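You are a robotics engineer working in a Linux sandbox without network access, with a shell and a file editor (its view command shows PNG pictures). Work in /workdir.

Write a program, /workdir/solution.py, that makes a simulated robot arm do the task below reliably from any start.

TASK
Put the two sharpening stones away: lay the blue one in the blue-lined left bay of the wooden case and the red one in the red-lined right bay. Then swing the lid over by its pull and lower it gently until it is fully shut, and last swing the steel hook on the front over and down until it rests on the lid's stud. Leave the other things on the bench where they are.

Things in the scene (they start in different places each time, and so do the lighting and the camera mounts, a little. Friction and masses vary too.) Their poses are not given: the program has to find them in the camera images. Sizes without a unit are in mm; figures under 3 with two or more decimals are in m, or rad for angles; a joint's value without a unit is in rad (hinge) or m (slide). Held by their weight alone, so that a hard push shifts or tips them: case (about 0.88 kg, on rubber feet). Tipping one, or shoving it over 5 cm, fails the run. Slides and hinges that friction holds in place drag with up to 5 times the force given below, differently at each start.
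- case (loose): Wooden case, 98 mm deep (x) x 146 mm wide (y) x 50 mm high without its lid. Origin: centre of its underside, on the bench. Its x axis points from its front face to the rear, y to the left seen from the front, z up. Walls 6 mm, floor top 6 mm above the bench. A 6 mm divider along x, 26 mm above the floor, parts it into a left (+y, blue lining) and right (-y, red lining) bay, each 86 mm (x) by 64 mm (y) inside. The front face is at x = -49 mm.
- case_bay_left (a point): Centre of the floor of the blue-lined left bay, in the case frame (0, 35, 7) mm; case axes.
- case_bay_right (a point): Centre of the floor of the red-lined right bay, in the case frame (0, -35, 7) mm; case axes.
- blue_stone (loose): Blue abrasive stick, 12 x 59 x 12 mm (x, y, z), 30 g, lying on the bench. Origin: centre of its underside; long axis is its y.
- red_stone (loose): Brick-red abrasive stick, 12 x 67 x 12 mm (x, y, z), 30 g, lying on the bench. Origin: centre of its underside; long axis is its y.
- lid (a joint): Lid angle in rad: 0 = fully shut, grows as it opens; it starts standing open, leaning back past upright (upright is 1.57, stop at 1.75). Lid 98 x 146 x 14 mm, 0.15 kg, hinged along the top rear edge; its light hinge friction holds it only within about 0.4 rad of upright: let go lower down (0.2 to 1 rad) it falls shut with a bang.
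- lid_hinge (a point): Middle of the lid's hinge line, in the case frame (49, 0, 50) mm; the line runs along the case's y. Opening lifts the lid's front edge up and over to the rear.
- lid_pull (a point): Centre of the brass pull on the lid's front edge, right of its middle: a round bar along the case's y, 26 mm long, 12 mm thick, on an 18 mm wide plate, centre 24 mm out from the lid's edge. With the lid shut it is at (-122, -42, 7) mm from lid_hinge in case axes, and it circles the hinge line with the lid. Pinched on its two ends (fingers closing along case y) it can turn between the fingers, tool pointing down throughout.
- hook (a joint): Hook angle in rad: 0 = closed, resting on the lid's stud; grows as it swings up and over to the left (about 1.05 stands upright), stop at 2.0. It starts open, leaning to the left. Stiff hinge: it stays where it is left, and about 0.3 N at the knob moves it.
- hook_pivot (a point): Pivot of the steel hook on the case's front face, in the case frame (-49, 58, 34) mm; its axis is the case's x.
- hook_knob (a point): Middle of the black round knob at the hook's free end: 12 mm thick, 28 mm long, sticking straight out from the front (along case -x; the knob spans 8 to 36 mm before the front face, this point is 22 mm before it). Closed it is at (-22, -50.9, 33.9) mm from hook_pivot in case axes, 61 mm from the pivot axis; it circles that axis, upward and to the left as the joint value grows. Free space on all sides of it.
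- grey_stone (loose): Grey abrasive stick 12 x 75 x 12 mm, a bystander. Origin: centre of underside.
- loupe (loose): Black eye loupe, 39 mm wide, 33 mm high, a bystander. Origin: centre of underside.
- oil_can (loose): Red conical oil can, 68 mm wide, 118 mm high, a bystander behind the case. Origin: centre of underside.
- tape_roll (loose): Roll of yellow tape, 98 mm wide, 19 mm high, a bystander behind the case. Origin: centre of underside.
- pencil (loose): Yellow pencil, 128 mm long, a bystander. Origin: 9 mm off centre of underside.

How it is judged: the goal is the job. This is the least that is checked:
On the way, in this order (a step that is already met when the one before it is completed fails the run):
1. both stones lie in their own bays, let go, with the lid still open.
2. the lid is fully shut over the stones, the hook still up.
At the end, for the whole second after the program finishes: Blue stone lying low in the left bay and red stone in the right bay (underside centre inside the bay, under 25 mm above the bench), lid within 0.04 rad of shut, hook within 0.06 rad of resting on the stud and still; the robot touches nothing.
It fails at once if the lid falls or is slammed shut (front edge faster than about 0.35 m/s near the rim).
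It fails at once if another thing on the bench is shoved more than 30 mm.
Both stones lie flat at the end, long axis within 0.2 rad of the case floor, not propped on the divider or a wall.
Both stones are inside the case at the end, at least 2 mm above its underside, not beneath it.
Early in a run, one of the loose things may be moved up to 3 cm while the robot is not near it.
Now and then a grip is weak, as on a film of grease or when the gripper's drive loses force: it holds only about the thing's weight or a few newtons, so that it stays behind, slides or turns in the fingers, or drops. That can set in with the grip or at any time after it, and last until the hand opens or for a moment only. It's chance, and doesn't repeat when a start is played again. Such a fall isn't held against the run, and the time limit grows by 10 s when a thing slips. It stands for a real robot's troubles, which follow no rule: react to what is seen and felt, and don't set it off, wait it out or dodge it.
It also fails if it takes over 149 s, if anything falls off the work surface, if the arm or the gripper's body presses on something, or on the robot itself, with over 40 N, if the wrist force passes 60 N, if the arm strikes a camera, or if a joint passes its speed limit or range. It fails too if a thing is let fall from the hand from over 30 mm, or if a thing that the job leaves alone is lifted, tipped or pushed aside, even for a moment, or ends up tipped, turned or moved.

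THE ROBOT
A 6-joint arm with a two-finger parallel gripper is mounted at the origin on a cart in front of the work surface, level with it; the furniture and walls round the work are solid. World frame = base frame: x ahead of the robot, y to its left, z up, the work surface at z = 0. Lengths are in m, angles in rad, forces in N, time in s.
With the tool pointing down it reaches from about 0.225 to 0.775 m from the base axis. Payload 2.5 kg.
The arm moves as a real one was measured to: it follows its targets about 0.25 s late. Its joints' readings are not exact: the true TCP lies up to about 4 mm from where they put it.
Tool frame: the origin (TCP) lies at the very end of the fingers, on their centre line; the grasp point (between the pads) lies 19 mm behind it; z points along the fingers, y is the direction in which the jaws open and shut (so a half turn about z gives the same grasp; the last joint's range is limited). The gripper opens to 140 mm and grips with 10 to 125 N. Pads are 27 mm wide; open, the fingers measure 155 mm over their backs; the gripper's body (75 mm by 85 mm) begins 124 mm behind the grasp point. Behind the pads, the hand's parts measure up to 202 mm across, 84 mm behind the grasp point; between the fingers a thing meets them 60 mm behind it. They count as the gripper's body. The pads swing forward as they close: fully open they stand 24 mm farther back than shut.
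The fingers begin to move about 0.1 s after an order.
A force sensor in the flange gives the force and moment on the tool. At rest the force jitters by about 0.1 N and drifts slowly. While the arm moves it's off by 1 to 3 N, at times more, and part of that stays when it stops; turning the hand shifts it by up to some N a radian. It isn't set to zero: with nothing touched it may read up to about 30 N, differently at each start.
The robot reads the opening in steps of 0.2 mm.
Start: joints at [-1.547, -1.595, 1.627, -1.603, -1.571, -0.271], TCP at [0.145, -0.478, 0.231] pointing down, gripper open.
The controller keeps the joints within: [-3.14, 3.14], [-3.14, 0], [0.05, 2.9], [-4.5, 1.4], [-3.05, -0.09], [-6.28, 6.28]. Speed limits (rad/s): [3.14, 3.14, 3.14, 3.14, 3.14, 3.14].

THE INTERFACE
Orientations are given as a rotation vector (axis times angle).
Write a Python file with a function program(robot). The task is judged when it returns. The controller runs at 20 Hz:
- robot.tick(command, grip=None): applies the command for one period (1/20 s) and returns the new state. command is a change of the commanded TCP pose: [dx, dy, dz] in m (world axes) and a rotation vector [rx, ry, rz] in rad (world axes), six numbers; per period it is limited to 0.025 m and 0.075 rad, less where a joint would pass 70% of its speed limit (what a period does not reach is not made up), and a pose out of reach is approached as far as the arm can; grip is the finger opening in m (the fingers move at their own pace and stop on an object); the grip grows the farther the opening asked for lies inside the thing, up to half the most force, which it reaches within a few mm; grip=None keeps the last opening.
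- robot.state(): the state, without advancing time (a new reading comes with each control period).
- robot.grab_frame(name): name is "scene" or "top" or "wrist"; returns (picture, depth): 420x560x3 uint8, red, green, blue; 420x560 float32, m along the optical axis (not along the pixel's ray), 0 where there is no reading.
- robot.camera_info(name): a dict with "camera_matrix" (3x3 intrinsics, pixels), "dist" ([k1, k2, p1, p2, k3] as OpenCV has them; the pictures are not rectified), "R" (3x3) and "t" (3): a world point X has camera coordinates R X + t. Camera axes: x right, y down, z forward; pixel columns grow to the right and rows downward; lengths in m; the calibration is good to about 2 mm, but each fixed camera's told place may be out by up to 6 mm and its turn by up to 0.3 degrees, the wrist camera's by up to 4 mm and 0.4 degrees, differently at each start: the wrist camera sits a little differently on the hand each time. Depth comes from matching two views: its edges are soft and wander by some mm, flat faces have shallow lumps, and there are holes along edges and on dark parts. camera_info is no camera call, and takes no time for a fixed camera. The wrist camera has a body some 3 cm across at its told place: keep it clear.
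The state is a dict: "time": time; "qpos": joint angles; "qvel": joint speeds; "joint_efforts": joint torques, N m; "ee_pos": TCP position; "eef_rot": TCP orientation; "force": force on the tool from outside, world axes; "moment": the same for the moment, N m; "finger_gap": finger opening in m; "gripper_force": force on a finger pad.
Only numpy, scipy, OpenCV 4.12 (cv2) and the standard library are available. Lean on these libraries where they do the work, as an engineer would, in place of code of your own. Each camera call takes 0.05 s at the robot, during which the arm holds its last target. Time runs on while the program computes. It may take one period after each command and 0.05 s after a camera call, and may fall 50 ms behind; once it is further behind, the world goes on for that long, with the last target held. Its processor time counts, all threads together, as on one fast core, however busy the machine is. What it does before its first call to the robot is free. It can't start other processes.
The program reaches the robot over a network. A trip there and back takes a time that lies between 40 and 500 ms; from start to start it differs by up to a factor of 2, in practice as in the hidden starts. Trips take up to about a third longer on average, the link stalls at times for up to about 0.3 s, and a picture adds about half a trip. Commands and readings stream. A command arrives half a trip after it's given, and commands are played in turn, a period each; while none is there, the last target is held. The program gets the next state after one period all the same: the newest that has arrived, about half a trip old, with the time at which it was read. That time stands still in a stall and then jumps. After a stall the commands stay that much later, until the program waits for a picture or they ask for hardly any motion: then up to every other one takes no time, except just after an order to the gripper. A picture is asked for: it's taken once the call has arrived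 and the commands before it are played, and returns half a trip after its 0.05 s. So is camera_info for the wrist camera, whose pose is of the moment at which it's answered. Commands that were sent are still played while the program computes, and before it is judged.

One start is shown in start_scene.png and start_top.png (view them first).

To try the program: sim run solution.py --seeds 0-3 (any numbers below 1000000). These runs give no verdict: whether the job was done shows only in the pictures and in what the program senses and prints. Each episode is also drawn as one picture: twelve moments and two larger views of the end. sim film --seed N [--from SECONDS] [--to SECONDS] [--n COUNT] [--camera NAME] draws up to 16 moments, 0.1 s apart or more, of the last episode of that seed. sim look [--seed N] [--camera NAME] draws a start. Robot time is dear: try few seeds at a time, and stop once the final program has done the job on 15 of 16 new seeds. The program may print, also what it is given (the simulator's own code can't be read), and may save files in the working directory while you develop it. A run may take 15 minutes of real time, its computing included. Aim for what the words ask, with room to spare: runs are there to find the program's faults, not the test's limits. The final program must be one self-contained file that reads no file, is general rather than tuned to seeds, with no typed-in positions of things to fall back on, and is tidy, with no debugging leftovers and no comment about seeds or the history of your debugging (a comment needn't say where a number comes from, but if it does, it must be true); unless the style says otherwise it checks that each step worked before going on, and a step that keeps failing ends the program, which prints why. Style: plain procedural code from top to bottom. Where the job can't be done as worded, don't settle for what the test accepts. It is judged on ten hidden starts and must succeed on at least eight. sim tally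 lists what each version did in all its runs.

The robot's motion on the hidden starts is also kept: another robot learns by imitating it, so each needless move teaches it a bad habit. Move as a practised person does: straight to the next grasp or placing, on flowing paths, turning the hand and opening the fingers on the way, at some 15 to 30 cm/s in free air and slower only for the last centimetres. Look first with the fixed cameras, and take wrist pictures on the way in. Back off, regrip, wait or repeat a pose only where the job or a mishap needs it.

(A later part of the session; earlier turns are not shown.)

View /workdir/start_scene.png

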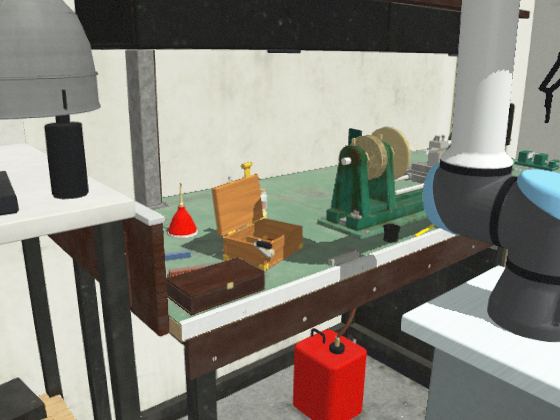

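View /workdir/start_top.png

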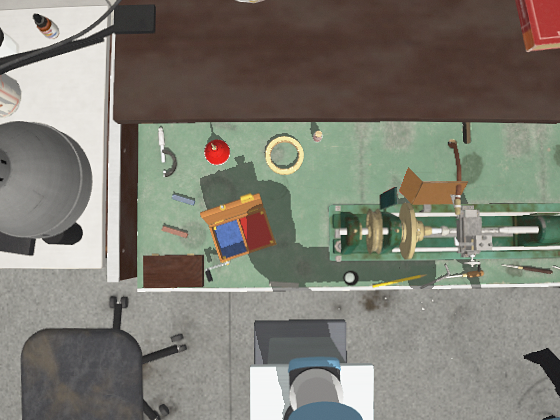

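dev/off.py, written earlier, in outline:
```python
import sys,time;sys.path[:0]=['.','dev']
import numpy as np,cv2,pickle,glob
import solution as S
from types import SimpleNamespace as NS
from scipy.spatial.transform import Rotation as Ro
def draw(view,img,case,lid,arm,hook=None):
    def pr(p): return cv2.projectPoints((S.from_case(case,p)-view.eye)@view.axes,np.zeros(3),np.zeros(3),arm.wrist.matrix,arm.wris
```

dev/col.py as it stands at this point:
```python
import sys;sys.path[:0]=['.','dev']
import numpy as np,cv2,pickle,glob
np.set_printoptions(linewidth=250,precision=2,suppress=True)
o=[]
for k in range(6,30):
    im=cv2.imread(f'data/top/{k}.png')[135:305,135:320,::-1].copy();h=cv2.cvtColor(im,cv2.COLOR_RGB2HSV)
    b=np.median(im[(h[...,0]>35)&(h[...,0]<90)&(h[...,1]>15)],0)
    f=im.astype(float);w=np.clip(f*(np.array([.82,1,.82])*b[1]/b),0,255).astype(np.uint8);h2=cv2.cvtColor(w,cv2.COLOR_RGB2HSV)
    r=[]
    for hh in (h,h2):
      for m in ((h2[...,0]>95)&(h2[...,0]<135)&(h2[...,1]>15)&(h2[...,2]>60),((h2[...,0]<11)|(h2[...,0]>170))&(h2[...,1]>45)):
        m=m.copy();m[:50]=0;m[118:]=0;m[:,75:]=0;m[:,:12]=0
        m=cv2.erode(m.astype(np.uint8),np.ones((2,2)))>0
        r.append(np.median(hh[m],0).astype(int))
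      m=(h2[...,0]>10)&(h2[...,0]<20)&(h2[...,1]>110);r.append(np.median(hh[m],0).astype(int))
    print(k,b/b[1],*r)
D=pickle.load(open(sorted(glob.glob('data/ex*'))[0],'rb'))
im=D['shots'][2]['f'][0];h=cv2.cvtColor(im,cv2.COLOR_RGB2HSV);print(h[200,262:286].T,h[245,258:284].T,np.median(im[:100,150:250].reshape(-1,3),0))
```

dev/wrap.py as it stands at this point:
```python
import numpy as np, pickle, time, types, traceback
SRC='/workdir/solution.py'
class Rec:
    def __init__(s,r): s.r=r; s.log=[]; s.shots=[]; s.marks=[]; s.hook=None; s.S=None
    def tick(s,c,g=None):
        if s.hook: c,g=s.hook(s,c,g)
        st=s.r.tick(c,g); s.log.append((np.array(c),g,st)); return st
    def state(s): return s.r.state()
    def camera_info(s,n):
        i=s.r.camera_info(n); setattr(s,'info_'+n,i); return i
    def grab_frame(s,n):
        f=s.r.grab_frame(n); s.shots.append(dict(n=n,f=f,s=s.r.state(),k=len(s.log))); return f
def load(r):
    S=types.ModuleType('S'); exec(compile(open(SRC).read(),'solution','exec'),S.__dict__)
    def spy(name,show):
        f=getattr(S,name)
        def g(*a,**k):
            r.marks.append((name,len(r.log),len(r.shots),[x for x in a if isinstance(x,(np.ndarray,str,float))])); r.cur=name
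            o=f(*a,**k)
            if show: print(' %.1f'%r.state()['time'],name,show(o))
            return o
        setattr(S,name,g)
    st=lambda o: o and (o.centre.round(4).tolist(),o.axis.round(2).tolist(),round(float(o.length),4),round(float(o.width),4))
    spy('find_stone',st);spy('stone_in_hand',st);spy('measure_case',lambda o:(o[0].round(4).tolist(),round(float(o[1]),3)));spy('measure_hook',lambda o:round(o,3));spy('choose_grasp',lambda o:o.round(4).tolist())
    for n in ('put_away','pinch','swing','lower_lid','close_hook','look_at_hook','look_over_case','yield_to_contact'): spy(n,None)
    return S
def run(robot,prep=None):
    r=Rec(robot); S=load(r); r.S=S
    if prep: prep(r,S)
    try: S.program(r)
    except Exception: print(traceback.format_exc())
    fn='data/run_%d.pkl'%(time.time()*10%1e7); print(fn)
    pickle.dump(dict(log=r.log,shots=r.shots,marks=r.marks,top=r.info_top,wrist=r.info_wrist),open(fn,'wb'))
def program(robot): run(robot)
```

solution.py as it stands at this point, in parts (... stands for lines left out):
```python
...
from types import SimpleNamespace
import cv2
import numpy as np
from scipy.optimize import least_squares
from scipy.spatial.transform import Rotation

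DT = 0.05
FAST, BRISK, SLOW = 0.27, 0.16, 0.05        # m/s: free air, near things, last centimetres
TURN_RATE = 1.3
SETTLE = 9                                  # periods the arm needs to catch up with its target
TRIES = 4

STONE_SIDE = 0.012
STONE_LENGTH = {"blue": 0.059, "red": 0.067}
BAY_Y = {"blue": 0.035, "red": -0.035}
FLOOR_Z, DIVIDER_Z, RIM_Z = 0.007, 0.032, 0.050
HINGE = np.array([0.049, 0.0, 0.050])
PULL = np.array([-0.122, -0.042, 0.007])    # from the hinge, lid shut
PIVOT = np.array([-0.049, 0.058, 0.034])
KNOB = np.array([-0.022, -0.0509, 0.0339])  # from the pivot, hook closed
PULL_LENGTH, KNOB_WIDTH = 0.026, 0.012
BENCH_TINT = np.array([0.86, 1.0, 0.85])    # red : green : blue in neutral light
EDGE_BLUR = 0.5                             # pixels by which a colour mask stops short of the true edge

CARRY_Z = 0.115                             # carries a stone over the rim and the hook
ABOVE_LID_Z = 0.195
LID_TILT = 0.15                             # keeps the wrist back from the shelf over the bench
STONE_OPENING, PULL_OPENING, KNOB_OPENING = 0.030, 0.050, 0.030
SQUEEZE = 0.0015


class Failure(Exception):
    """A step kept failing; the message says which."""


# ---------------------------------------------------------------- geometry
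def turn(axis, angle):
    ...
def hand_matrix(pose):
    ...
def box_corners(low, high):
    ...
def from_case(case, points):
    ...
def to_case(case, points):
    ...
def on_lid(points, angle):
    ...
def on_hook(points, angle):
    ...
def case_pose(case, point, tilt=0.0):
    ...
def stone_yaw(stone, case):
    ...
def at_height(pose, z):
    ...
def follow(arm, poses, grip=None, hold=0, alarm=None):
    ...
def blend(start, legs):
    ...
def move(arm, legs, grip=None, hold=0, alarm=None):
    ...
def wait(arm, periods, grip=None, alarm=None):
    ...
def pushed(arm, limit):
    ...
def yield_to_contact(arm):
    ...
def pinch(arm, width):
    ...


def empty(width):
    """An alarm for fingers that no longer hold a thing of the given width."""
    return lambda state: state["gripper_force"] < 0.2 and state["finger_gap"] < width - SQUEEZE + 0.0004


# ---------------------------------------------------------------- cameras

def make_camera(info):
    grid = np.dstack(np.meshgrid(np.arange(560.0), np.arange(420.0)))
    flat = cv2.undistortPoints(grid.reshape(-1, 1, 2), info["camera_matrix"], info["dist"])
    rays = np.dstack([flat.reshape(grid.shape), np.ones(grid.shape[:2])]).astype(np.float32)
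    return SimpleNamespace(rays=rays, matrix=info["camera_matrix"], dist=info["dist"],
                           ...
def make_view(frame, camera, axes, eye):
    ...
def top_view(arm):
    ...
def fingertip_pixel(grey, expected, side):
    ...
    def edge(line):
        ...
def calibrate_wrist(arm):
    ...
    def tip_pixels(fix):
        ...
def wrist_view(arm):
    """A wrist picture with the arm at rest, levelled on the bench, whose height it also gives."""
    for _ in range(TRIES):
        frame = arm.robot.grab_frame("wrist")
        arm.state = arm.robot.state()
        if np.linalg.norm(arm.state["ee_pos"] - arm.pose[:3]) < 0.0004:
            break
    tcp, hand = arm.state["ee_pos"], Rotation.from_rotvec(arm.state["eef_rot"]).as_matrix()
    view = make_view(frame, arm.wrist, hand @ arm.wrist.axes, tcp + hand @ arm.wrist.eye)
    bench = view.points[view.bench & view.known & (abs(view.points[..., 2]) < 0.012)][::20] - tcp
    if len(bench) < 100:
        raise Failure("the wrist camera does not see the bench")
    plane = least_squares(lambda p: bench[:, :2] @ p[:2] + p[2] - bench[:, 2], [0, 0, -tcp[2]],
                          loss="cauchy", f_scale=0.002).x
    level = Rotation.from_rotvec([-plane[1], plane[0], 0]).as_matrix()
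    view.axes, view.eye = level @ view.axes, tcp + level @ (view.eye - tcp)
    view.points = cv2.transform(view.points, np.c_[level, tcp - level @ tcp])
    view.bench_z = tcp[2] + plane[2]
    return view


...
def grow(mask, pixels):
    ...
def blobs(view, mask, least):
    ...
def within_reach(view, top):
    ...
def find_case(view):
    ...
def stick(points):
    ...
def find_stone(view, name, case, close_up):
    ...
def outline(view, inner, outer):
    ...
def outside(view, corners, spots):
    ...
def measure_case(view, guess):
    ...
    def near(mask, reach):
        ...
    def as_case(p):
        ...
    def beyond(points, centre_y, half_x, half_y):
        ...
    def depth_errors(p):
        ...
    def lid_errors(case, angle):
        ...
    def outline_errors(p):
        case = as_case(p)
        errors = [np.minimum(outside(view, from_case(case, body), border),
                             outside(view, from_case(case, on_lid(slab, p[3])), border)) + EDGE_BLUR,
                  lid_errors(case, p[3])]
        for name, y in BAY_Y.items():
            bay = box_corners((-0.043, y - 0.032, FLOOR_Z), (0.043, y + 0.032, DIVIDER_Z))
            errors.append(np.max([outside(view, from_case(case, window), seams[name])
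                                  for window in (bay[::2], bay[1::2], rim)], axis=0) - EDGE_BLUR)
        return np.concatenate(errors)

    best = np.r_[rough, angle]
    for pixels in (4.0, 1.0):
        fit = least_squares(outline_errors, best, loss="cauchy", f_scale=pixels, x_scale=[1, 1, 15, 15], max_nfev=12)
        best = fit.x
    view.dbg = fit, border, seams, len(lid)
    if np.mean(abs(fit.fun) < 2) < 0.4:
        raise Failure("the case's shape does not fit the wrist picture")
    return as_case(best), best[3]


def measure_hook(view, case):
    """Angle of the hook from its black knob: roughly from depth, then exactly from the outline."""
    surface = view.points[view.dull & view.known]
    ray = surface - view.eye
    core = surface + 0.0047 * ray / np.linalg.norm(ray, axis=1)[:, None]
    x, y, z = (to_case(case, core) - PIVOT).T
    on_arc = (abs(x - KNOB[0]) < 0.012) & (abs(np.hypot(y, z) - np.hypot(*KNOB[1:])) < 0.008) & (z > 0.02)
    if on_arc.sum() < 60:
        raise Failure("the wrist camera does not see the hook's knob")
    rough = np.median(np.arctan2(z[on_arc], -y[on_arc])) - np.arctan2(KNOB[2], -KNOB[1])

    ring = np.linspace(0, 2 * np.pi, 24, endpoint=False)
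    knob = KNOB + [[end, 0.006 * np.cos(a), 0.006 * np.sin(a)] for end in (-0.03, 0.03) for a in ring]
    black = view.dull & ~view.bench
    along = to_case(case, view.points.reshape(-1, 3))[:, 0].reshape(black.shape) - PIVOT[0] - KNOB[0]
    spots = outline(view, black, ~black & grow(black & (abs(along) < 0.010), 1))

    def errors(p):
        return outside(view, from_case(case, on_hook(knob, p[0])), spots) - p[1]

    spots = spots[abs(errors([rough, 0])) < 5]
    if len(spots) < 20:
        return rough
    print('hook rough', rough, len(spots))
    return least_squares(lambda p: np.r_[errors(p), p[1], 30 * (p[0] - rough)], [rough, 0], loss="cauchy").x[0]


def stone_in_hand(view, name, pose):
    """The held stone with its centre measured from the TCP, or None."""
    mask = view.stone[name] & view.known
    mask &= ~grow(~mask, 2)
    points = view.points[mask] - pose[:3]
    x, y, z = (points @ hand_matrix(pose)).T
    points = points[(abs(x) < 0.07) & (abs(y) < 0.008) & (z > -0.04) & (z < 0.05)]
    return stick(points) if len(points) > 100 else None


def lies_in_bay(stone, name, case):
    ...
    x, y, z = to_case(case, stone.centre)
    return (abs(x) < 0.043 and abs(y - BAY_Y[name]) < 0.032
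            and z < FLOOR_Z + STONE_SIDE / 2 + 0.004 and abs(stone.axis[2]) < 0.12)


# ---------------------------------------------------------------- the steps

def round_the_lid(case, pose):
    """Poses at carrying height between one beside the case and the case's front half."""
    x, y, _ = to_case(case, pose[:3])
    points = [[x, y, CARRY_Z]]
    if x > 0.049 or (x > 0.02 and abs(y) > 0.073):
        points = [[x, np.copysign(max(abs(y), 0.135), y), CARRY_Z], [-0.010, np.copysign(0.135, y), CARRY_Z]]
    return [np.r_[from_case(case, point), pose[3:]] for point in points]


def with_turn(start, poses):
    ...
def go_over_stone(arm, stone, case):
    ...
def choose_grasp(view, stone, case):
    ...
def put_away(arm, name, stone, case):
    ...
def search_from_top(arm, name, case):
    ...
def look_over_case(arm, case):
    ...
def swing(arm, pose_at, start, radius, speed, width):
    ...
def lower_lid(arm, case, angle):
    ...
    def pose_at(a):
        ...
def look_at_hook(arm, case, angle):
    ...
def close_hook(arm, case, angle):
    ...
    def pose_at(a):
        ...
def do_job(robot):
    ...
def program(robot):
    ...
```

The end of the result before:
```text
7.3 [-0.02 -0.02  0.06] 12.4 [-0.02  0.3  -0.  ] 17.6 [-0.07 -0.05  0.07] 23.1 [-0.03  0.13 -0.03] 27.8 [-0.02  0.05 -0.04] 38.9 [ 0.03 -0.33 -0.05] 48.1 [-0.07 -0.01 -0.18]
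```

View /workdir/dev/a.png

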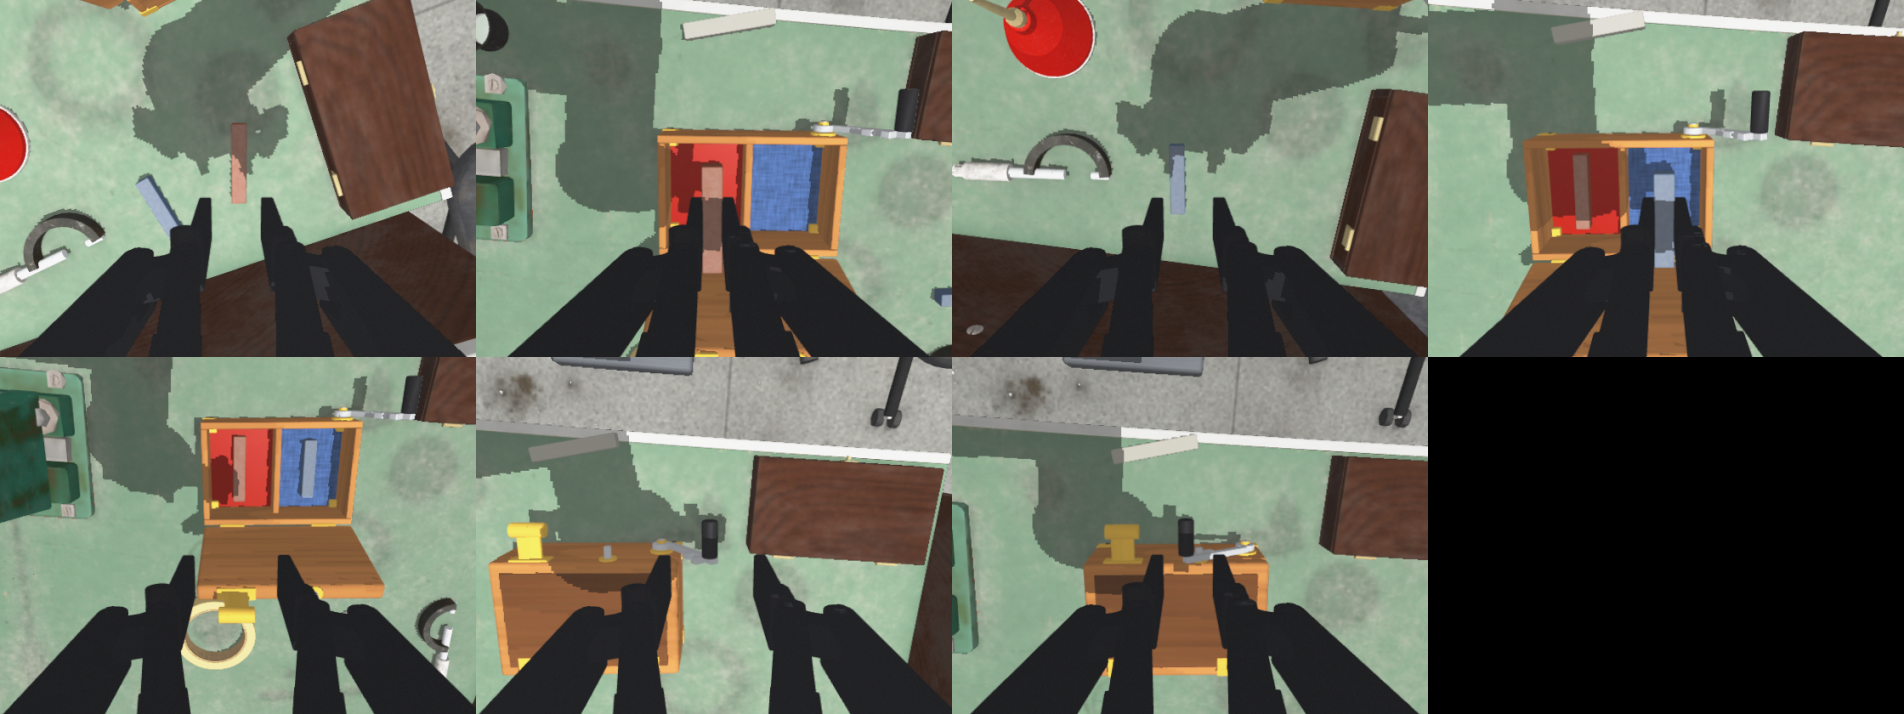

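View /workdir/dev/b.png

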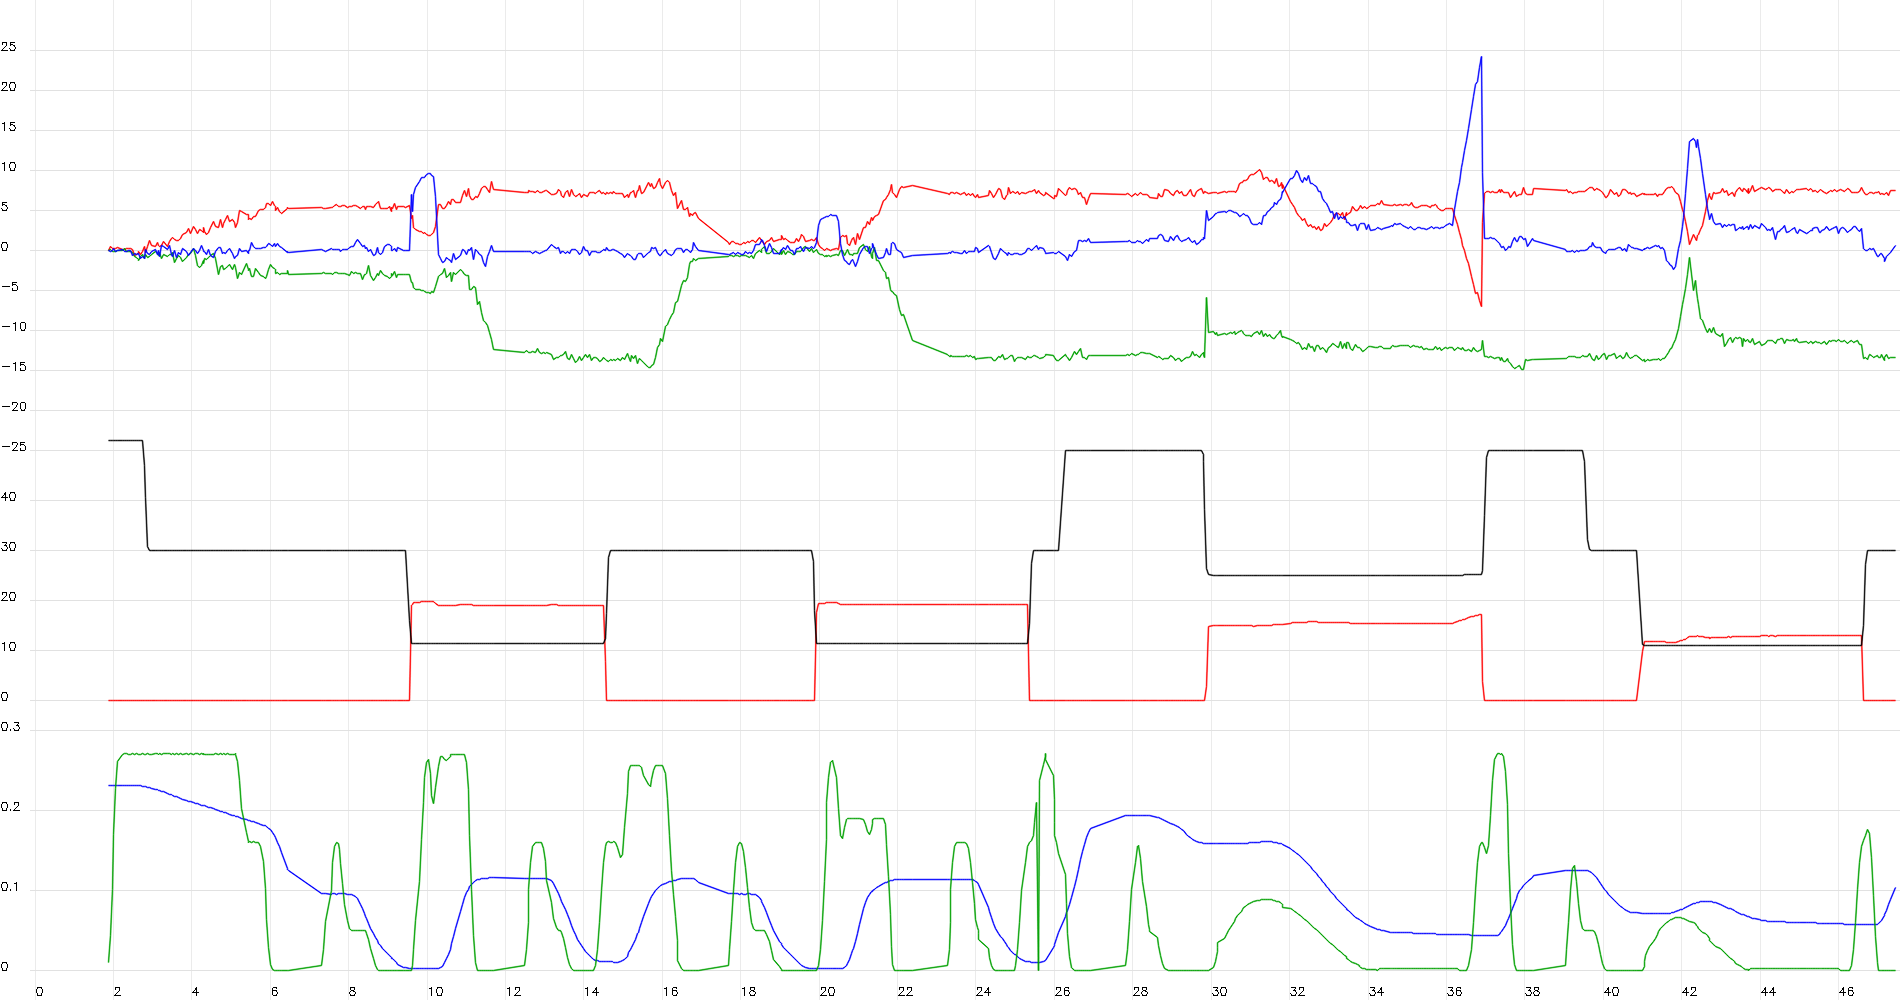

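```bash
cd /workdir; cat > dev/rep.py <<'E'
import sys;sys.path[:0]=['.','dev']
import numpy as np,cv2,pickle,glob
import solution as S
from types import SimpleNamespace as NS
from scipy.spatial.transform import Rotation as Ro
np.set_printoptions(linewidth=250,precision=4,suppress=True)
def replay(f):
    D=pickle.load(open(f,'rb'));sh=D['shots'];cur=[[s for s in sh if s['n']=='wrist'][0]]
    rb=NS(grab_frame=lambda n:cur[0]['f'],camera_info=lambda n:D[n],state=lambda:cur[0]['s'])
    st=sh[0]['s'];x=Ro.from_rotvec(st['eef_rot']).apply([1,0,0])
    arm=NS(robot=rb,state=st,top=S.make_camera(D['top']),pose=np.r_[st['ee_pos'],np.arctan2(x[1],x[0]),0])
    arm.wrist=S.calibrate_wrist(arm)
    def view(k):
        cur[0]=sh[k];R=Ro.from_rotvec(sh[k]['s']['eef_rot']).as_matrix()
        arm.pose=np.r_[sh[k]['s']['ee_pos'],np.arctan2(R[1,0],R[0,0]),-np.arcsin(R[2,0])]
        return S.top_view(arm) if sh[k]['n']=='top' else S.wrist_view(arm)
    return D,arm,view,S.find_case(view([s['n'] for s in sh].index('top')))
E
cat > dev/t.py <<'E'
from rep import *
from off import draw
D,arm,view,c0=replay('data/run_2179348.pkl')
o=[]
for k in (7,8):
  v=view(k);c,l=S.measure_case(v,c0);h=S.measure_hook(v,c);P=S.to_case(c,v.points[v.wood&v.known&~S.grow(~v.wood,2)])
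  print([round(np.median(P[(abs(P[:,0]-x)<.005)&(abs(P[:,1])<.06)&(P[:,2]>.055),2])*1000,1) for x in np.arange(-.04,.045,.01)])
  P=S.to_case(c,v.points[v.known]);m=(P[:,0]<-.05)&(abs(P[:,1]-.02)<.01)&(P[:,2]>.055)&(P[:,2]<.08);print(np.percentile(P[m],[2,50,98],axis=0))
  o.append(cv2.resize(draw(v,D['shots'][k]['f'][0],c,l,arm,h)[330:630,200:750],None,fx=1.7,fy=1.7))
cv2.imwrite('dev/a.png',np.hstack(o))
L=D['log'];E=np.array([l[2]['ee_pos'] for l in L]);Q=E[0]+np.cumsum([l[0][:3] for l in L],0);t=np.array([l[2]['time'] for l in L])
from scipy.optimize import least_squares
from scipy import signal
for n,a,_,_ in D['marks']:
  if n!='swing':continue
  b=a+85;q=Q[a:b]-Q[a];tt=np.arange(0,6,.005);u=np.array([np.interp(tt,np.arange(b-a)*.05,q[:,k]) for k in range(3)]).T
  def res(p):
    bb,aa=signal.bilinear([1],[p[2],p[1],1],200);y=signal.lfilter(bb,aa,u,axis=0)
    return ((np.array([np.interp(t[a:b]-t[a]-p[0],tt,y[:,k]) for k in range(3)]).T+Q[a]-E[a:b])*1000).ravel()
  r=least_squares(res,[.4,.15,.004],bounds=([0,0,1e-5],[2,1,.1]),x_scale=[.1,.1,.01]);print(r.x,r.fun.std(),'var',r.x[1]**2-2*r.x[2])
  d=[np.min(np.linalg.norm(u+Q[a]-e,axis=1)) for e in E[a:b:5]];print(np.array(d)*1000)
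E
cd dev; sed -i "s#sys.path\[:0\]=\['.','dev'\]#sys.path[:0]=['/workdir','/workdir/dev']#" rep.py; cd ..; python3 dev/t.py
```

View /workdir/dev/a.png

```text
hook rough 1.699669667545327 26
[np.float64(64.8), np.float64(65.2), np.float64(65.1), np.float64(65.1), np.float64(65.1), np.float64(65.2), np.float64(65.2), np.float64(65.1), np.float64(64.9)]
[[-0.0597  0.0123  0.0554]
 [-0.0519  0.0185  0.0598]
 [-0.0501  0.0246  0.0641]]
hook rough 0.04018357235933967 25
[np.float64(64.7), np.float64(65.1), np.float64(65.1), np.float64(65.2), np.float64(65.2), np.float64(65.1), np.float64(65.0), np.float64(65.1), np.float64(64.6)]
[[-0.0841  0.0103  0.057 ]
 [-0.0572  0.0147  0.0703]
 [-0.0508  0.0281  0.0754]]
[0.645  0.1414 0.0002] 0.2552088709342833 var 0.019695749371624632
[0.6373 0.6456 0.675  0.5611 0.5554 0.4759 0.4238 0.2941 0.257  0.3142 0.3481 0.4569 0.4124 0.3256 0.271  0.22   0.1913]
[0.555  0.1427 0.0001] 0.29381975538667887 var 0.020109710697269047
[0.1019 0.163  0.1725 0.074  0.3514 0.8819 0.4198 0.4528 0.5589 0.4852 0.3728 0.3313 0.2849 0.2688 0.2743 0.2712 0.281 ]
```

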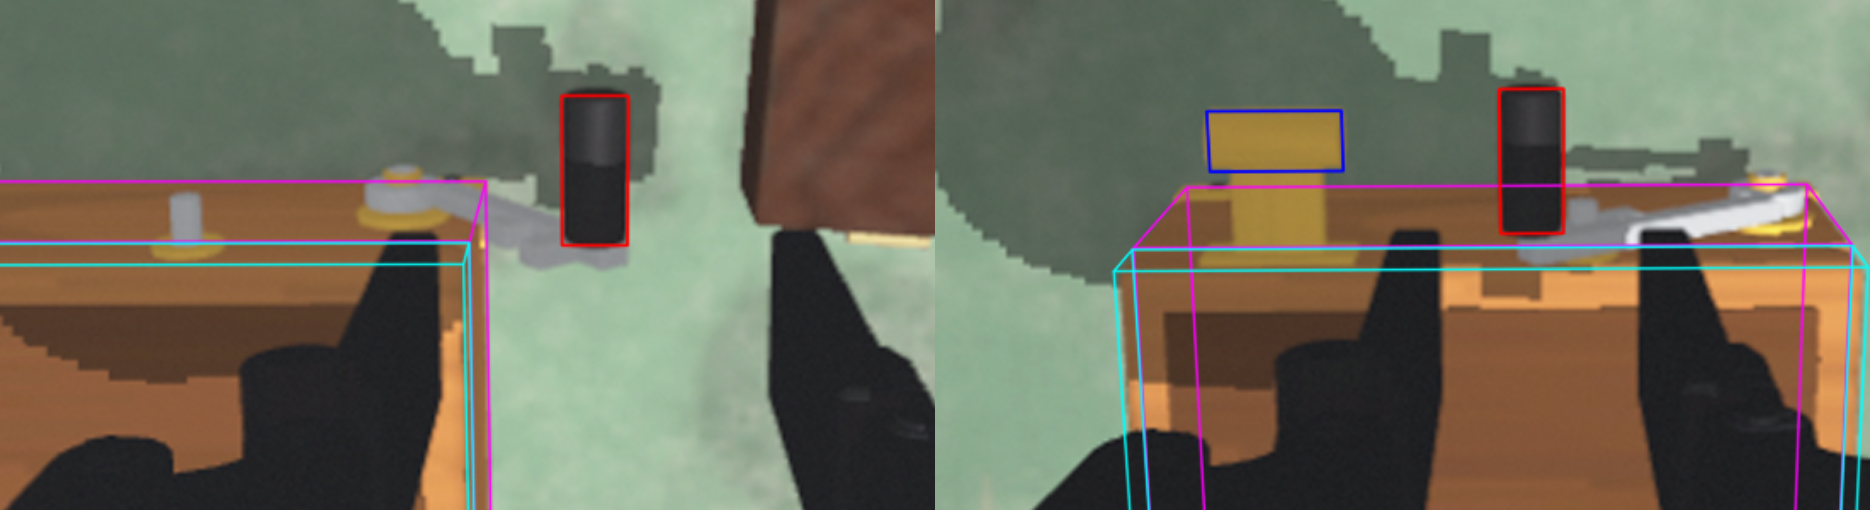

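```bash
cd /workdir; python3 - <<'E'
s=open('solution.py').read()
s=s.replace("SETTLE = 9  ","SETTLE = 11 ")
s=s.replace('''PULL_LENGTH, KNOB_WIDTH = 0.026, 0.012
''','''KNOB_RADIUS = 0.006
''')
s=s.replace('''STONE_OPENING, PULL_OPENING, KNOB_OPENING = 0.030, 0.050, 0.030
SQUEEZE = 0.0015
''','''STONE_OPENING, PULL_OPENING, KNOB_OPENING = 0.030, 0.046, 0.022
STONE_GRIP, PULL_GRIP = 0.0110, 0.0253      # light grips, which slide before they press hard
SHUT = 0.035                                # a lid or hook that measures less is closed
''')
a=s.index('def pinch');b=s.index('# ---------------------------------------------------------------- cameras')
s=s[:a]+'''def pinch(arm, grip):
    """Close the fingers to the given opening. Returns whether they hold something."""
    wait(arm, 40, grip, alarm=lambda state: state["finger_gap"] < grip + 0.0025)
    wait(arm, 6, alarm=lambda state: state["gripper_force"] > 3)
    return not empty(arm.state, grip)


def empty(state, grip):
    return state["gripper_force"] < 0.1 and state["finger_gap"] < grip + 0.0003


def arrived(arm):
    return np.linalg.norm(arm.state["ee_pos"] - arm.pose[:3]) < 0.0003


def swing(pose_at, start, end, seconds):
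    """Poses along a hinge's arc, starting briskly and ending gently."""
    u = np.linspace(0, 1, int(seconds / DT) + 1)[1:]
    return [pose_at(angle) for angle in end + (start - end) * (1 - u) ** 3 * (1 + 3 * u)]


def feel_for_stop(arm, step, felt):
    """Inch on by step, a few times at most, until felt(state) is true."""
    for steps in range(TRIES):
        if steps:
            follow(arm, np.linspace(arm.pose, arm.pose + step, 5)[1:])
        wait(arm, 30, alarm=lambda state: felt(state) or arrived(arm))
        if felt(arm.state):
            return


'''+s[b:]
s=s.replace('''        if np.linalg.norm(arm.state["ee_pos"] - arm.pose[:3]) < 0.0004:
''','''        if arrived(arm):
''')
a=s.index('def measure_hook');b=s.index('def stone_in_hand')
s=s[:a]+'''def measure_hook(view, case):
    """Angle of the hook from its black knob: roughly from depth, then exactly from the outline."""
    black = view.dull & ~view.bench
    on_knob = black & view.known
    surface = view.points[on_knob]
    ray = surface - view.eye
    core = surface + np.pi / 4 * KNOB_RADIUS * ray / np.linalg.norm(ray, axis=1)[:, None]
    x, y, z = (to_case(case, core) - PIVOT).T
    on_arc = (abs(x - KNOB[0]) < 0.010) & (abs(np.hypot(y, z) - np.hypot(*KNOB[1:])) < 0.008) & (z > 0.02)
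    if on_arc.sum() < 60:
        raise Failure("the wrist camera does not see the hook's knob")
    rough = np.median(np.arctan2(z[on_arc], -y[on_arc])) - np.arctan2(KNOB[2], -KNOB[1])

    on_knob[on_knob] = on_arc
    spots = outline(view, black, ~black & grow(on_knob, 2))
    knob = KNOB + [[end, KNOB_RADIUS * np.cos(a), KNOB_RADIUS * np.sin(a)]
                   for end in (-0.03, 0.03) for a in np.linspace(0, 2 * np.pi, 24, endpoint=False)]

    def errors(p):
        return np.r_[outside(view, from_case(case, on_hook(knob, p[0])), spots), 30 * (p[0] - rough)]

    return least_squares(errors, [rough], loss="cauchy").x[0]


'''+s[b:]
s=s.replace("    view.dbg = fit, border, seams, len(lid)\n","")
s=s.replace('''    """The held stone with its centre measured from the TCP, or None."""
''','''    """The held stone, its centre measured from the TCP; taken to be as grasped if too little shows."""
''')
s=s.replace('''    return stick(points) if len(points) > 100 else None
''','''    if len(points) < 200:
        return SimpleNamespace(centre=np.array([0, 0, STONE_SIDE / 2 - TIP_CLEARANCE]), axis=hand_matrix(pose)[:, 0])
    return stick(points)
''')
s=s.replace("ABOVE_LID_Z = 0.195\n","ABOVE_LID_Z = 0.195\nTIP_CLEARANCE = 0.003                       # of the fingertips over what a stone lies on\n")
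s=s[:s.index('def round_the_lid')]+'''def round_the_lid(case, start, goal):
    """Hand poses at carrying height from start to goal that pass round the open lid, turning evenly."""
    def way_out(pose):
        x, y, _ = to_case(case, pose[:3])
        if x < 0.020 or (x < 0.049 and abs(y) < 0.073):
            return []
        return [[x, np.copysign(max(abs(y), 0.135), y), CARRY_Z], [-0.010, np.copysign(0.135, y), CARRY_Z]]

    out, back = way_out(start), way_out(goal)
    if out and back and out[1] == back[1]:
        out, back = out[:1], back[:1]
    places = [np.r_[start[:2], max(start[2], CARRY_Z - 0.015)]]
    places += [from_case(case, point) for point in out + back[::-1]] + [goal[:3]]
    if out:
        places[:2] = [np.r_[places[1][:2], places[0][2]]]
    way = np.r_[0, np.cumsum(np.linalg.norm(np.diff(places, axis=0), axis=1) + 1e-6)]
    return [np.r_[place, start[3:] + (goal[3:] - start[3:]) * done / way[-1]] for place, done in zip(places, way)]


def legs_to(arm, case, goal):
    """Legs to a pose at about carrying height: over the lid if the hand is that high, else round it."""
    if arm.pose[2] > ABOVE_LID_Z - 0.02:
        back = (arm.pose - goal)[:2]
        back *= 0.04 / max(np.linalg.norm(back), 0.04)
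        return [(np.r_[goal[:2] + back, ABOVE_LID_Z - 0.02, goal[3:]], FAST), (goal, BRISK)]
    x, y, _ = abs(to_case(case, arm.pose[:3]))
    free_z = RIM_Z + 0.020 if x < 0.070 and y < 0.100 else 0.030
    return ([(at_height(arm.pose, max(arm.pose[2], free_z)), BRISK)]
            + [(pose, FAST) for pose in round_the_lid(case, arm.pose, goal)])


def look_at_stone(arm, name, stone, case):
    """Hover with the stone just ahead of the fingertips. Returns the view and the stone, if it shows."""
    for _ in range(2):
        yaw = stone_yaw(stone, case)
        x, y, z = to_case(case, stone.centre - turn("z", yaw) @ [0.015, 0, 0])
        if x < 0.049 and abs(y) < 0.073:
            x = min(x, 0.0)
        hover = np.r_[from_case(case, [x, y, max(z + 0.06, CARRY_Z - 0.02)]), yaw, 0]
        move(arm, legs_to(arm, case, hover), STONE_OPENING, SETTLE)
        view = wrist_view(arm)
        expected, stone = stone, find_stone(view, name, case, close_up=True)
        if stone is None or (np.linalg.norm((stone.centre - expected.centre)[:2]) < 0.05
                             and abs(stone_yaw(stone, case) - yaw) < 0.6):
            break
    return view, stone


def choose_grasp(view, name, stone, case):
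    """Hand pose on the stone, as near its middle as the case and its lid leave room for."""
    wood = view.points[view.wood & view.known & ~grow(~view.wood, 2)][::3]
    yaw = stone_yaw(stone, case)
    options = []
    for along in (0, 0.006, -0.006, 0.012, -0.012, 0.018, -0.018):
        for across in (0, 0.006, -0.006):
            pose = np.r_[stone.centre + along * stone.axis + across * turn("z", yaw)[:, 1], yaw, 0]
            pose[2] = max(pose[2] - STONE_SIDE / 2, view.bench_z) + TIP_CLEARANCE
            x, y, z = ((wood - pose[:3]) @ hand_matrix(pose)).T
            x, y, height = abs(x), abs(y), -z
            under_pads = (x < 0.0135) & (abs(y - STONE_OPENING / 2 - 0.004) < 0.004) & (height > 0.002)
            by_hand = ((x < np.select([height > 0.138, height > 0.060], [0.045, 0.025], 0.016))
                       & (y < np.where(height > 0.060, 0.060, STONE_OPENING / 2 + 0.010)) & (height > 0))
            options.append((under_pads.sum() > 10, by_hand.sum() // 5, abs(along) + 4 * abs(across), tuple(pose)))
    blocked, *_, pose = min(options)
    if blocked:
        raise Failure(f"the case leaves the fingers no room beside the {name} stone")
    return np.array(pose)


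def pick_up(arm, grasp):
    """Come down on a stone and pinch it. Returns whether it is held."""
    legs = [(at_height(grasp, max(grasp[2] + 0.03, RIM_Z + 0.01)), BRISK),
            (at_height(grasp, grasp[2] + 0.025), BRISK), (grasp, SLOW)]
    if not move(arm, legs, hold=3, alarm=pushed(arm, 10)):
        yield_to_contact(arm)
        return False
    return pinch(arm, STONE_GRIP)


def lay_down(arm, name, case):
    """Carry the held stone to its bay and let it go. Returns the case's pose and whether it got there."""
    for _ in range(TRIES):
        hover = case_pose(case, [-0.010, BAY_Y[name], CARRY_Z])
        if not move(arm, legs_to(arm, case, hover), hold=SETTLE, alarm=lambda state: empty(state, STONE_GRIP)):
            return case, False
        view = wrist_view(arm)
        case, _ = measure_case(view, case)
        if empty(arm.state, STONE_GRIP):
            return case, False

        held = stone_in_hand(view, name, arm.pose)
        lowest = held.centre[2] - (STONE_SIDE + abs(held.axis[2]) * STONE_LENGTH[name]) / 2
        ahead = held.centre @ turn("z", case[3])[:, 0]
        place = case_pose(case, [np.clip(-ahead, -0.020, 0.012), BAY_Y[name],
                                 FLOOR_Z + max(0.001 - lowest, TIP_CLEARANCE)])
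        legs = [(at_height(place, CARRY_Z - 0.035), BRISK), (at_height(place, place[2] + 0.02), BRISK), (place, SLOW)]
        if not move(arm, legs, hold=4, alarm=pushed(arm, 10)):
            yield_to_contact(arm)
        if arm.pose[2] < place[2] + 0.015:
            wait(arm, 3, STONE_OPENING)
            return case, True
        print(f"the {name} stone met something on its way into the bay")
    raise Failure(f"the {name} stone does not go into its bay")


def look_over_case(arm, case):
    """Rise to where both bays and the pull show. Returns the view, the case and the lid's angle."""
    over = case_pose(case, [0.030, PULL[1], ABOVE_LID_Z], LID_TILT)
    clear = at_height(arm.pose, max(arm.pose[2], RIM_Z + 0.020))
    x, y, _ = to_case(case, arm.pose[:3])
    share = 0.5 if x < 0.020 and abs(y) < 0.073 else 0.0
    risen = at_height(arm.pose + share * (over - arm.pose), ABOVE_LID_Z - 0.015)
    path = blend(arm.pose, [(clear, BRISK), (risen, FAST), (over, BRISK)])
    out_of_bay = 1 + np.argmax(path[:, 2] > RIM_Z + 0.040)
    follow(arm, path[:out_of_bay])
    follow(arm, path[out_of_bay:], PULL_OPENING, SETTLE)
    view = wrist_view(arm)
    return (view, *measure_case(view, case))


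def search_from_top(arm, name, case):
    """Draw the raised arm back out of the top camera's way and look for a stone."""
    move(arm, [(case_pose(case, [-0.15, -0.12, ABOVE_LID_Z]), FAST)], hold=SETTLE)
    stone = find_stone(top_view(arm), name, case, close_up=False)
    if stone is None:
        raise Failure(f"the {name} stone is nowhere to be seen")
    return stone


def put_away(arm, name, stone, case):
    """Bring a stone from about where it is expected into its bay. Returns the case's pose."""
    for _ in range(TRIES):
        view, stone = look_at_stone(arm, name, stone, case)
        if stone is None:
            print(f"the {name} stone is not under the hand")
            view, case, _ = look_over_case(arm, case)
            stone = find_stone(view, name, case, close_up=True) or search_from_top(arm, name, case)
            if not lies_in_bay(stone, name, case):
                continue
        if lies_in_bay(stone, name, case):
            return case
        if not pick_up(arm, choose_grasp(view, name, stone, case)):
            print(f"the fingers did not get hold of the {name} stone")
            continue
        case, laid = lay_down(arm, name, case)
        if laid:
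            return case
        print(f"the {name} stone slipped out of the fingers")
        stone = SimpleNamespace(centre=np.r_[arm.state["ee_pos"][:2], STONE_SIDE / 2],
                                axis=Rotation.from_rotvec(arm.state["eef_rot"]).apply([1, 0, 0]))
    raise Failure(f"the {name} stone could not be put away")


def lower_lid(arm, case, angle):
    """Swing the lid down by its pull until it rests. Returns whether the pull was held all the way."""
    def pose_at(a):
        pose = case_pose(case, on_lid(PULL, a), LID_TILT)
        pose[:3] += hand_matrix(pose) @ [0, 0, 0.012]
        return pose

    def lost(state):
        return empty(state, PULL_GRIP)

    grasp = pose_at(angle)
    above = at_height(grasp, grasp[2] + 0.024)
    move(arm, [(at_height(above, max(above[2], arm.pose[2] - 0.03)), BRISK), (above, BRISK), (grasp, SLOW)],
         PULL_OPENING, 4)
    resting = pushed(arm, 4)
    held = pinch(arm, PULL_GRIP) and follow(arm, swing(pose_at, angle, -0.015, 1.0 + 1.4 * angle), alarm=lost)
    if held:
        feel_for_stop(arm, np.array([0, 0, -0.002, 0, 0]), lambda state: resting(state) or lost(state))
    wait(arm, 3, PULL_OPENING)
    return held


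def look_at_hook(arm, case, side):
    """Rise to above the case's front, side m to the left. Returns the case and the lid's and hook's angles."""
    over = case_pose(case, [-0.060, side, CARRY_Z + 0.010])
    risen = at_height(arm.pose, max(arm.pose[2], CARRY_Z - 0.010))
    move(arm, [(risen, BRISK), (over, BRISK)], hold=SETTLE)
    view = wrist_view(arm)
    case, lid = measure_case(view, case)
    return case, lid, measure_hook(view, case)


def close_hook(arm, case, angle):
    """Straddle the knob and push it over with the left finger until the stud stops it."""
    play = KNOB_OPENING / 2 - KNOB_RADIUS

    def pose_at(a, push=play):
        # The finger rises faster than the knob at first, so that friction lifts the hook and does not jam it.
        return case_pose(case, on_hook(KNOB, a) - [0.008, push, 0.007 + 0.003 * a * a])

    start = pose_at(angle, push=0.0)
    above = at_height(start, start[2] + 0.030)
    move(arm, [(above, BRISK), (start, 1.5 * SLOW), (pose_at(angle), SLOW)], KNOB_OPENING)
    resting = pushed(arm, 4)
    follow(arm, swing(pose_at, angle, -0.010, 0.8 + 0.9 * angle))
    feel_for_stop(arm, pose_at(-0.02) - pose_at(0.0), resting)
    move(arm, [(pose_at(0.0, push=0.0), SLOW)])


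def do_job(robot):
    state = robot.state()
    camera_side = Rotation.from_rotvec(state["eef_rot"]).apply([1, 0, 0])
    arm = SimpleNamespace(robot=robot, state=state, top=make_camera(robot.camera_info("top")),
                          pose=np.r_[state["ee_pos"], np.arctan2(camera_side[1], camera_side[0]), 0])
    arm.wrist = calibrate_wrist(arm)

    # Find the case and the stones.
    for _ in range(TRIES):
        view = top_view(arm)
        case = find_case(view)
        stones = {name: find_stone(view, name, case, close_up=False) for name in BAY_Y}
        if None not in stones.values():
            break
    else:
        raise Failure("the top camera does not see both stones")

    # Put the stones away, the nearer one first, until both are seen in their bays.
    stones = dict(sorted(stones.items(), key=lambda item: item[1].centre[0]))
    for _ in range(TRIES):
        for name, stone in stones.items():
            case = put_away(arm, name, stone or search_from_top(arm, name, case), case)
        view, case, lid = look_over_case(arm, case)
        seen = {name: find_stone(view, name, case, close_up=True) for name in BAY_Y}
        stones = {name: stone for name, stone in seen.items() if not lies_in_bay(stone, name, case)}
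        if not stones:
            break
        print("not lying in its bay:", ", ".join(stones))
    else:
        raise Failure("the stones do not stay in their bays")

    # Shut the lid.
    for _ in range(TRIES):
        if not lower_lid(arm, case, lid):
            print("the pull slipped out of the fingers")
            _, case, lid = look_over_case(arm, case)
            if lid > SHUT:
                continue
        case, lid, hook = look_at_hook(arm, case, PIVOT[1] + 0.040)
        if lid < SHUT:
            break
    else:
        raise Failure("the lid does not shut")

    # Close the hook.
    for _ in range(TRIES):
        close_hook(arm, case, hook)
        case, lid, hook = look_at_hook(arm, case, PIVOT[1] + KNOB[1])
        if hook < SHUT:
            break
    else:
        raise Failure("the hook does not come to rest on the stud")


def program(robot):
    try:
        do_job(robot)
        print("done: stones in their bays, lid shut, hook closed")
    except Failure as reason:
        print(f"stopped: {reason}")
'''
open('solution.py','w').write(s)
E
sed -i "s/'pinch','swing',/'pinch','feel_for_stop','lay_down','pick_up',/" dev/wrap.py
python3 dev/t.py 2>&1 | head -3; sim run dev/wrap.py --seeds 1
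```

```text
[np.float64(64.8), np.float64(65.2), np.float64(65.1), np.float64(65.1), np.float64(65.1), np.float64(65.2), np.float64(65.2), np.float64(65.1), np.float64(64.9)]
[[-0.0597  0.0123  0.0554]
 [-0.0519  0.0185  0.0598]
seed 1: ran (51.89 s, 0.63 s of it while the program computed)
  peaks (forces smoothed over 0.04 s; joint_speed as a share of its limit): {'wrist_N': 9.48, 'joint_speed': 0.37}
  printed:
     1.5 find_stone ([0.5707, 0.3335, 0.0025], [0.07, 0.99, 0.07], 0.0568, 0.011)
     1.5 find_stone ([0.497, 0.3472, 0.0027], [-0.03, 1.0, -0.02], 0.0657, 0.0104)
     6.8 find_stone None
    the red stone is not under the hand
     9.8 measure_case ([0.4919, 0.1862, -0.001, 0.3457], 1.726)
     9.8 find_stone ([0.5029, 0.3368, 0.006], [-0.01, 1.0, 0.02], 0.0644, 0.0095)
     12.9 find_stone ([0.5021, 0.3386, 0.0052], [-0.03, 1.0, -0.0], 0.0639, 0.0096)
     12.9 choose_grasp [0.5021, 0.3386, 0.0022, -1.5416, 0.0]
     18.0 measure_case ([0.4919, 0.1857, -0.0011, 0.3438], 1.721)
     18.0 stone_in_hand ([0.0001, 0.0002, 0.0024], [-0.94, -0.33, 0.0], 0.0628, 0.0088)
     22.7 find_stone ([0.5668, 0.3063, 0.005], [0.06, 1.0, 0.0], 0.055, 0.0099)
     22.7 choose_grasp [0.5679, 0.3242, 0.0021, -1.6317, 0.0]
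     27.7 measure_case ([0.4913, 0.1859, -0.0011, 0.3507], 1.724)
     27.7 stone_in_hand ([-0.0174, -0.0061, 0.0023], [-0.94, -0.33, -0.0], 0.056, 0.0093)
     32.0 measure_case ([0.492, 0.1861, -0.0008, 0.3462], 1.726)
     32.0 find_stone ([0.4745, 0.2158, 0.0119], [-0.94, -0.34, 0.0], 0.0567, 0.0107)
     32.0 find_stone ([0.5041, 0.1525, 0.0121], [-0.94, -0.34, -0.01], 0.0632, 0.0093)
     41.0 measure_case ([0.491, 0.1875, -0.0007, 0.3427], 0.01)
     41.0 measure_hook 1.721
     50.3 measure_case ([0.4918, 0.1859, -0.0007, 0.3409], 0.01)
     50.3 measure_hook -0.012
    done: stones in their bays, lid shut, hook closed
    data/run_2184606.pkl
seed 1 drawn, picture: /workdir/pics/film_5_1.png
1 run
```

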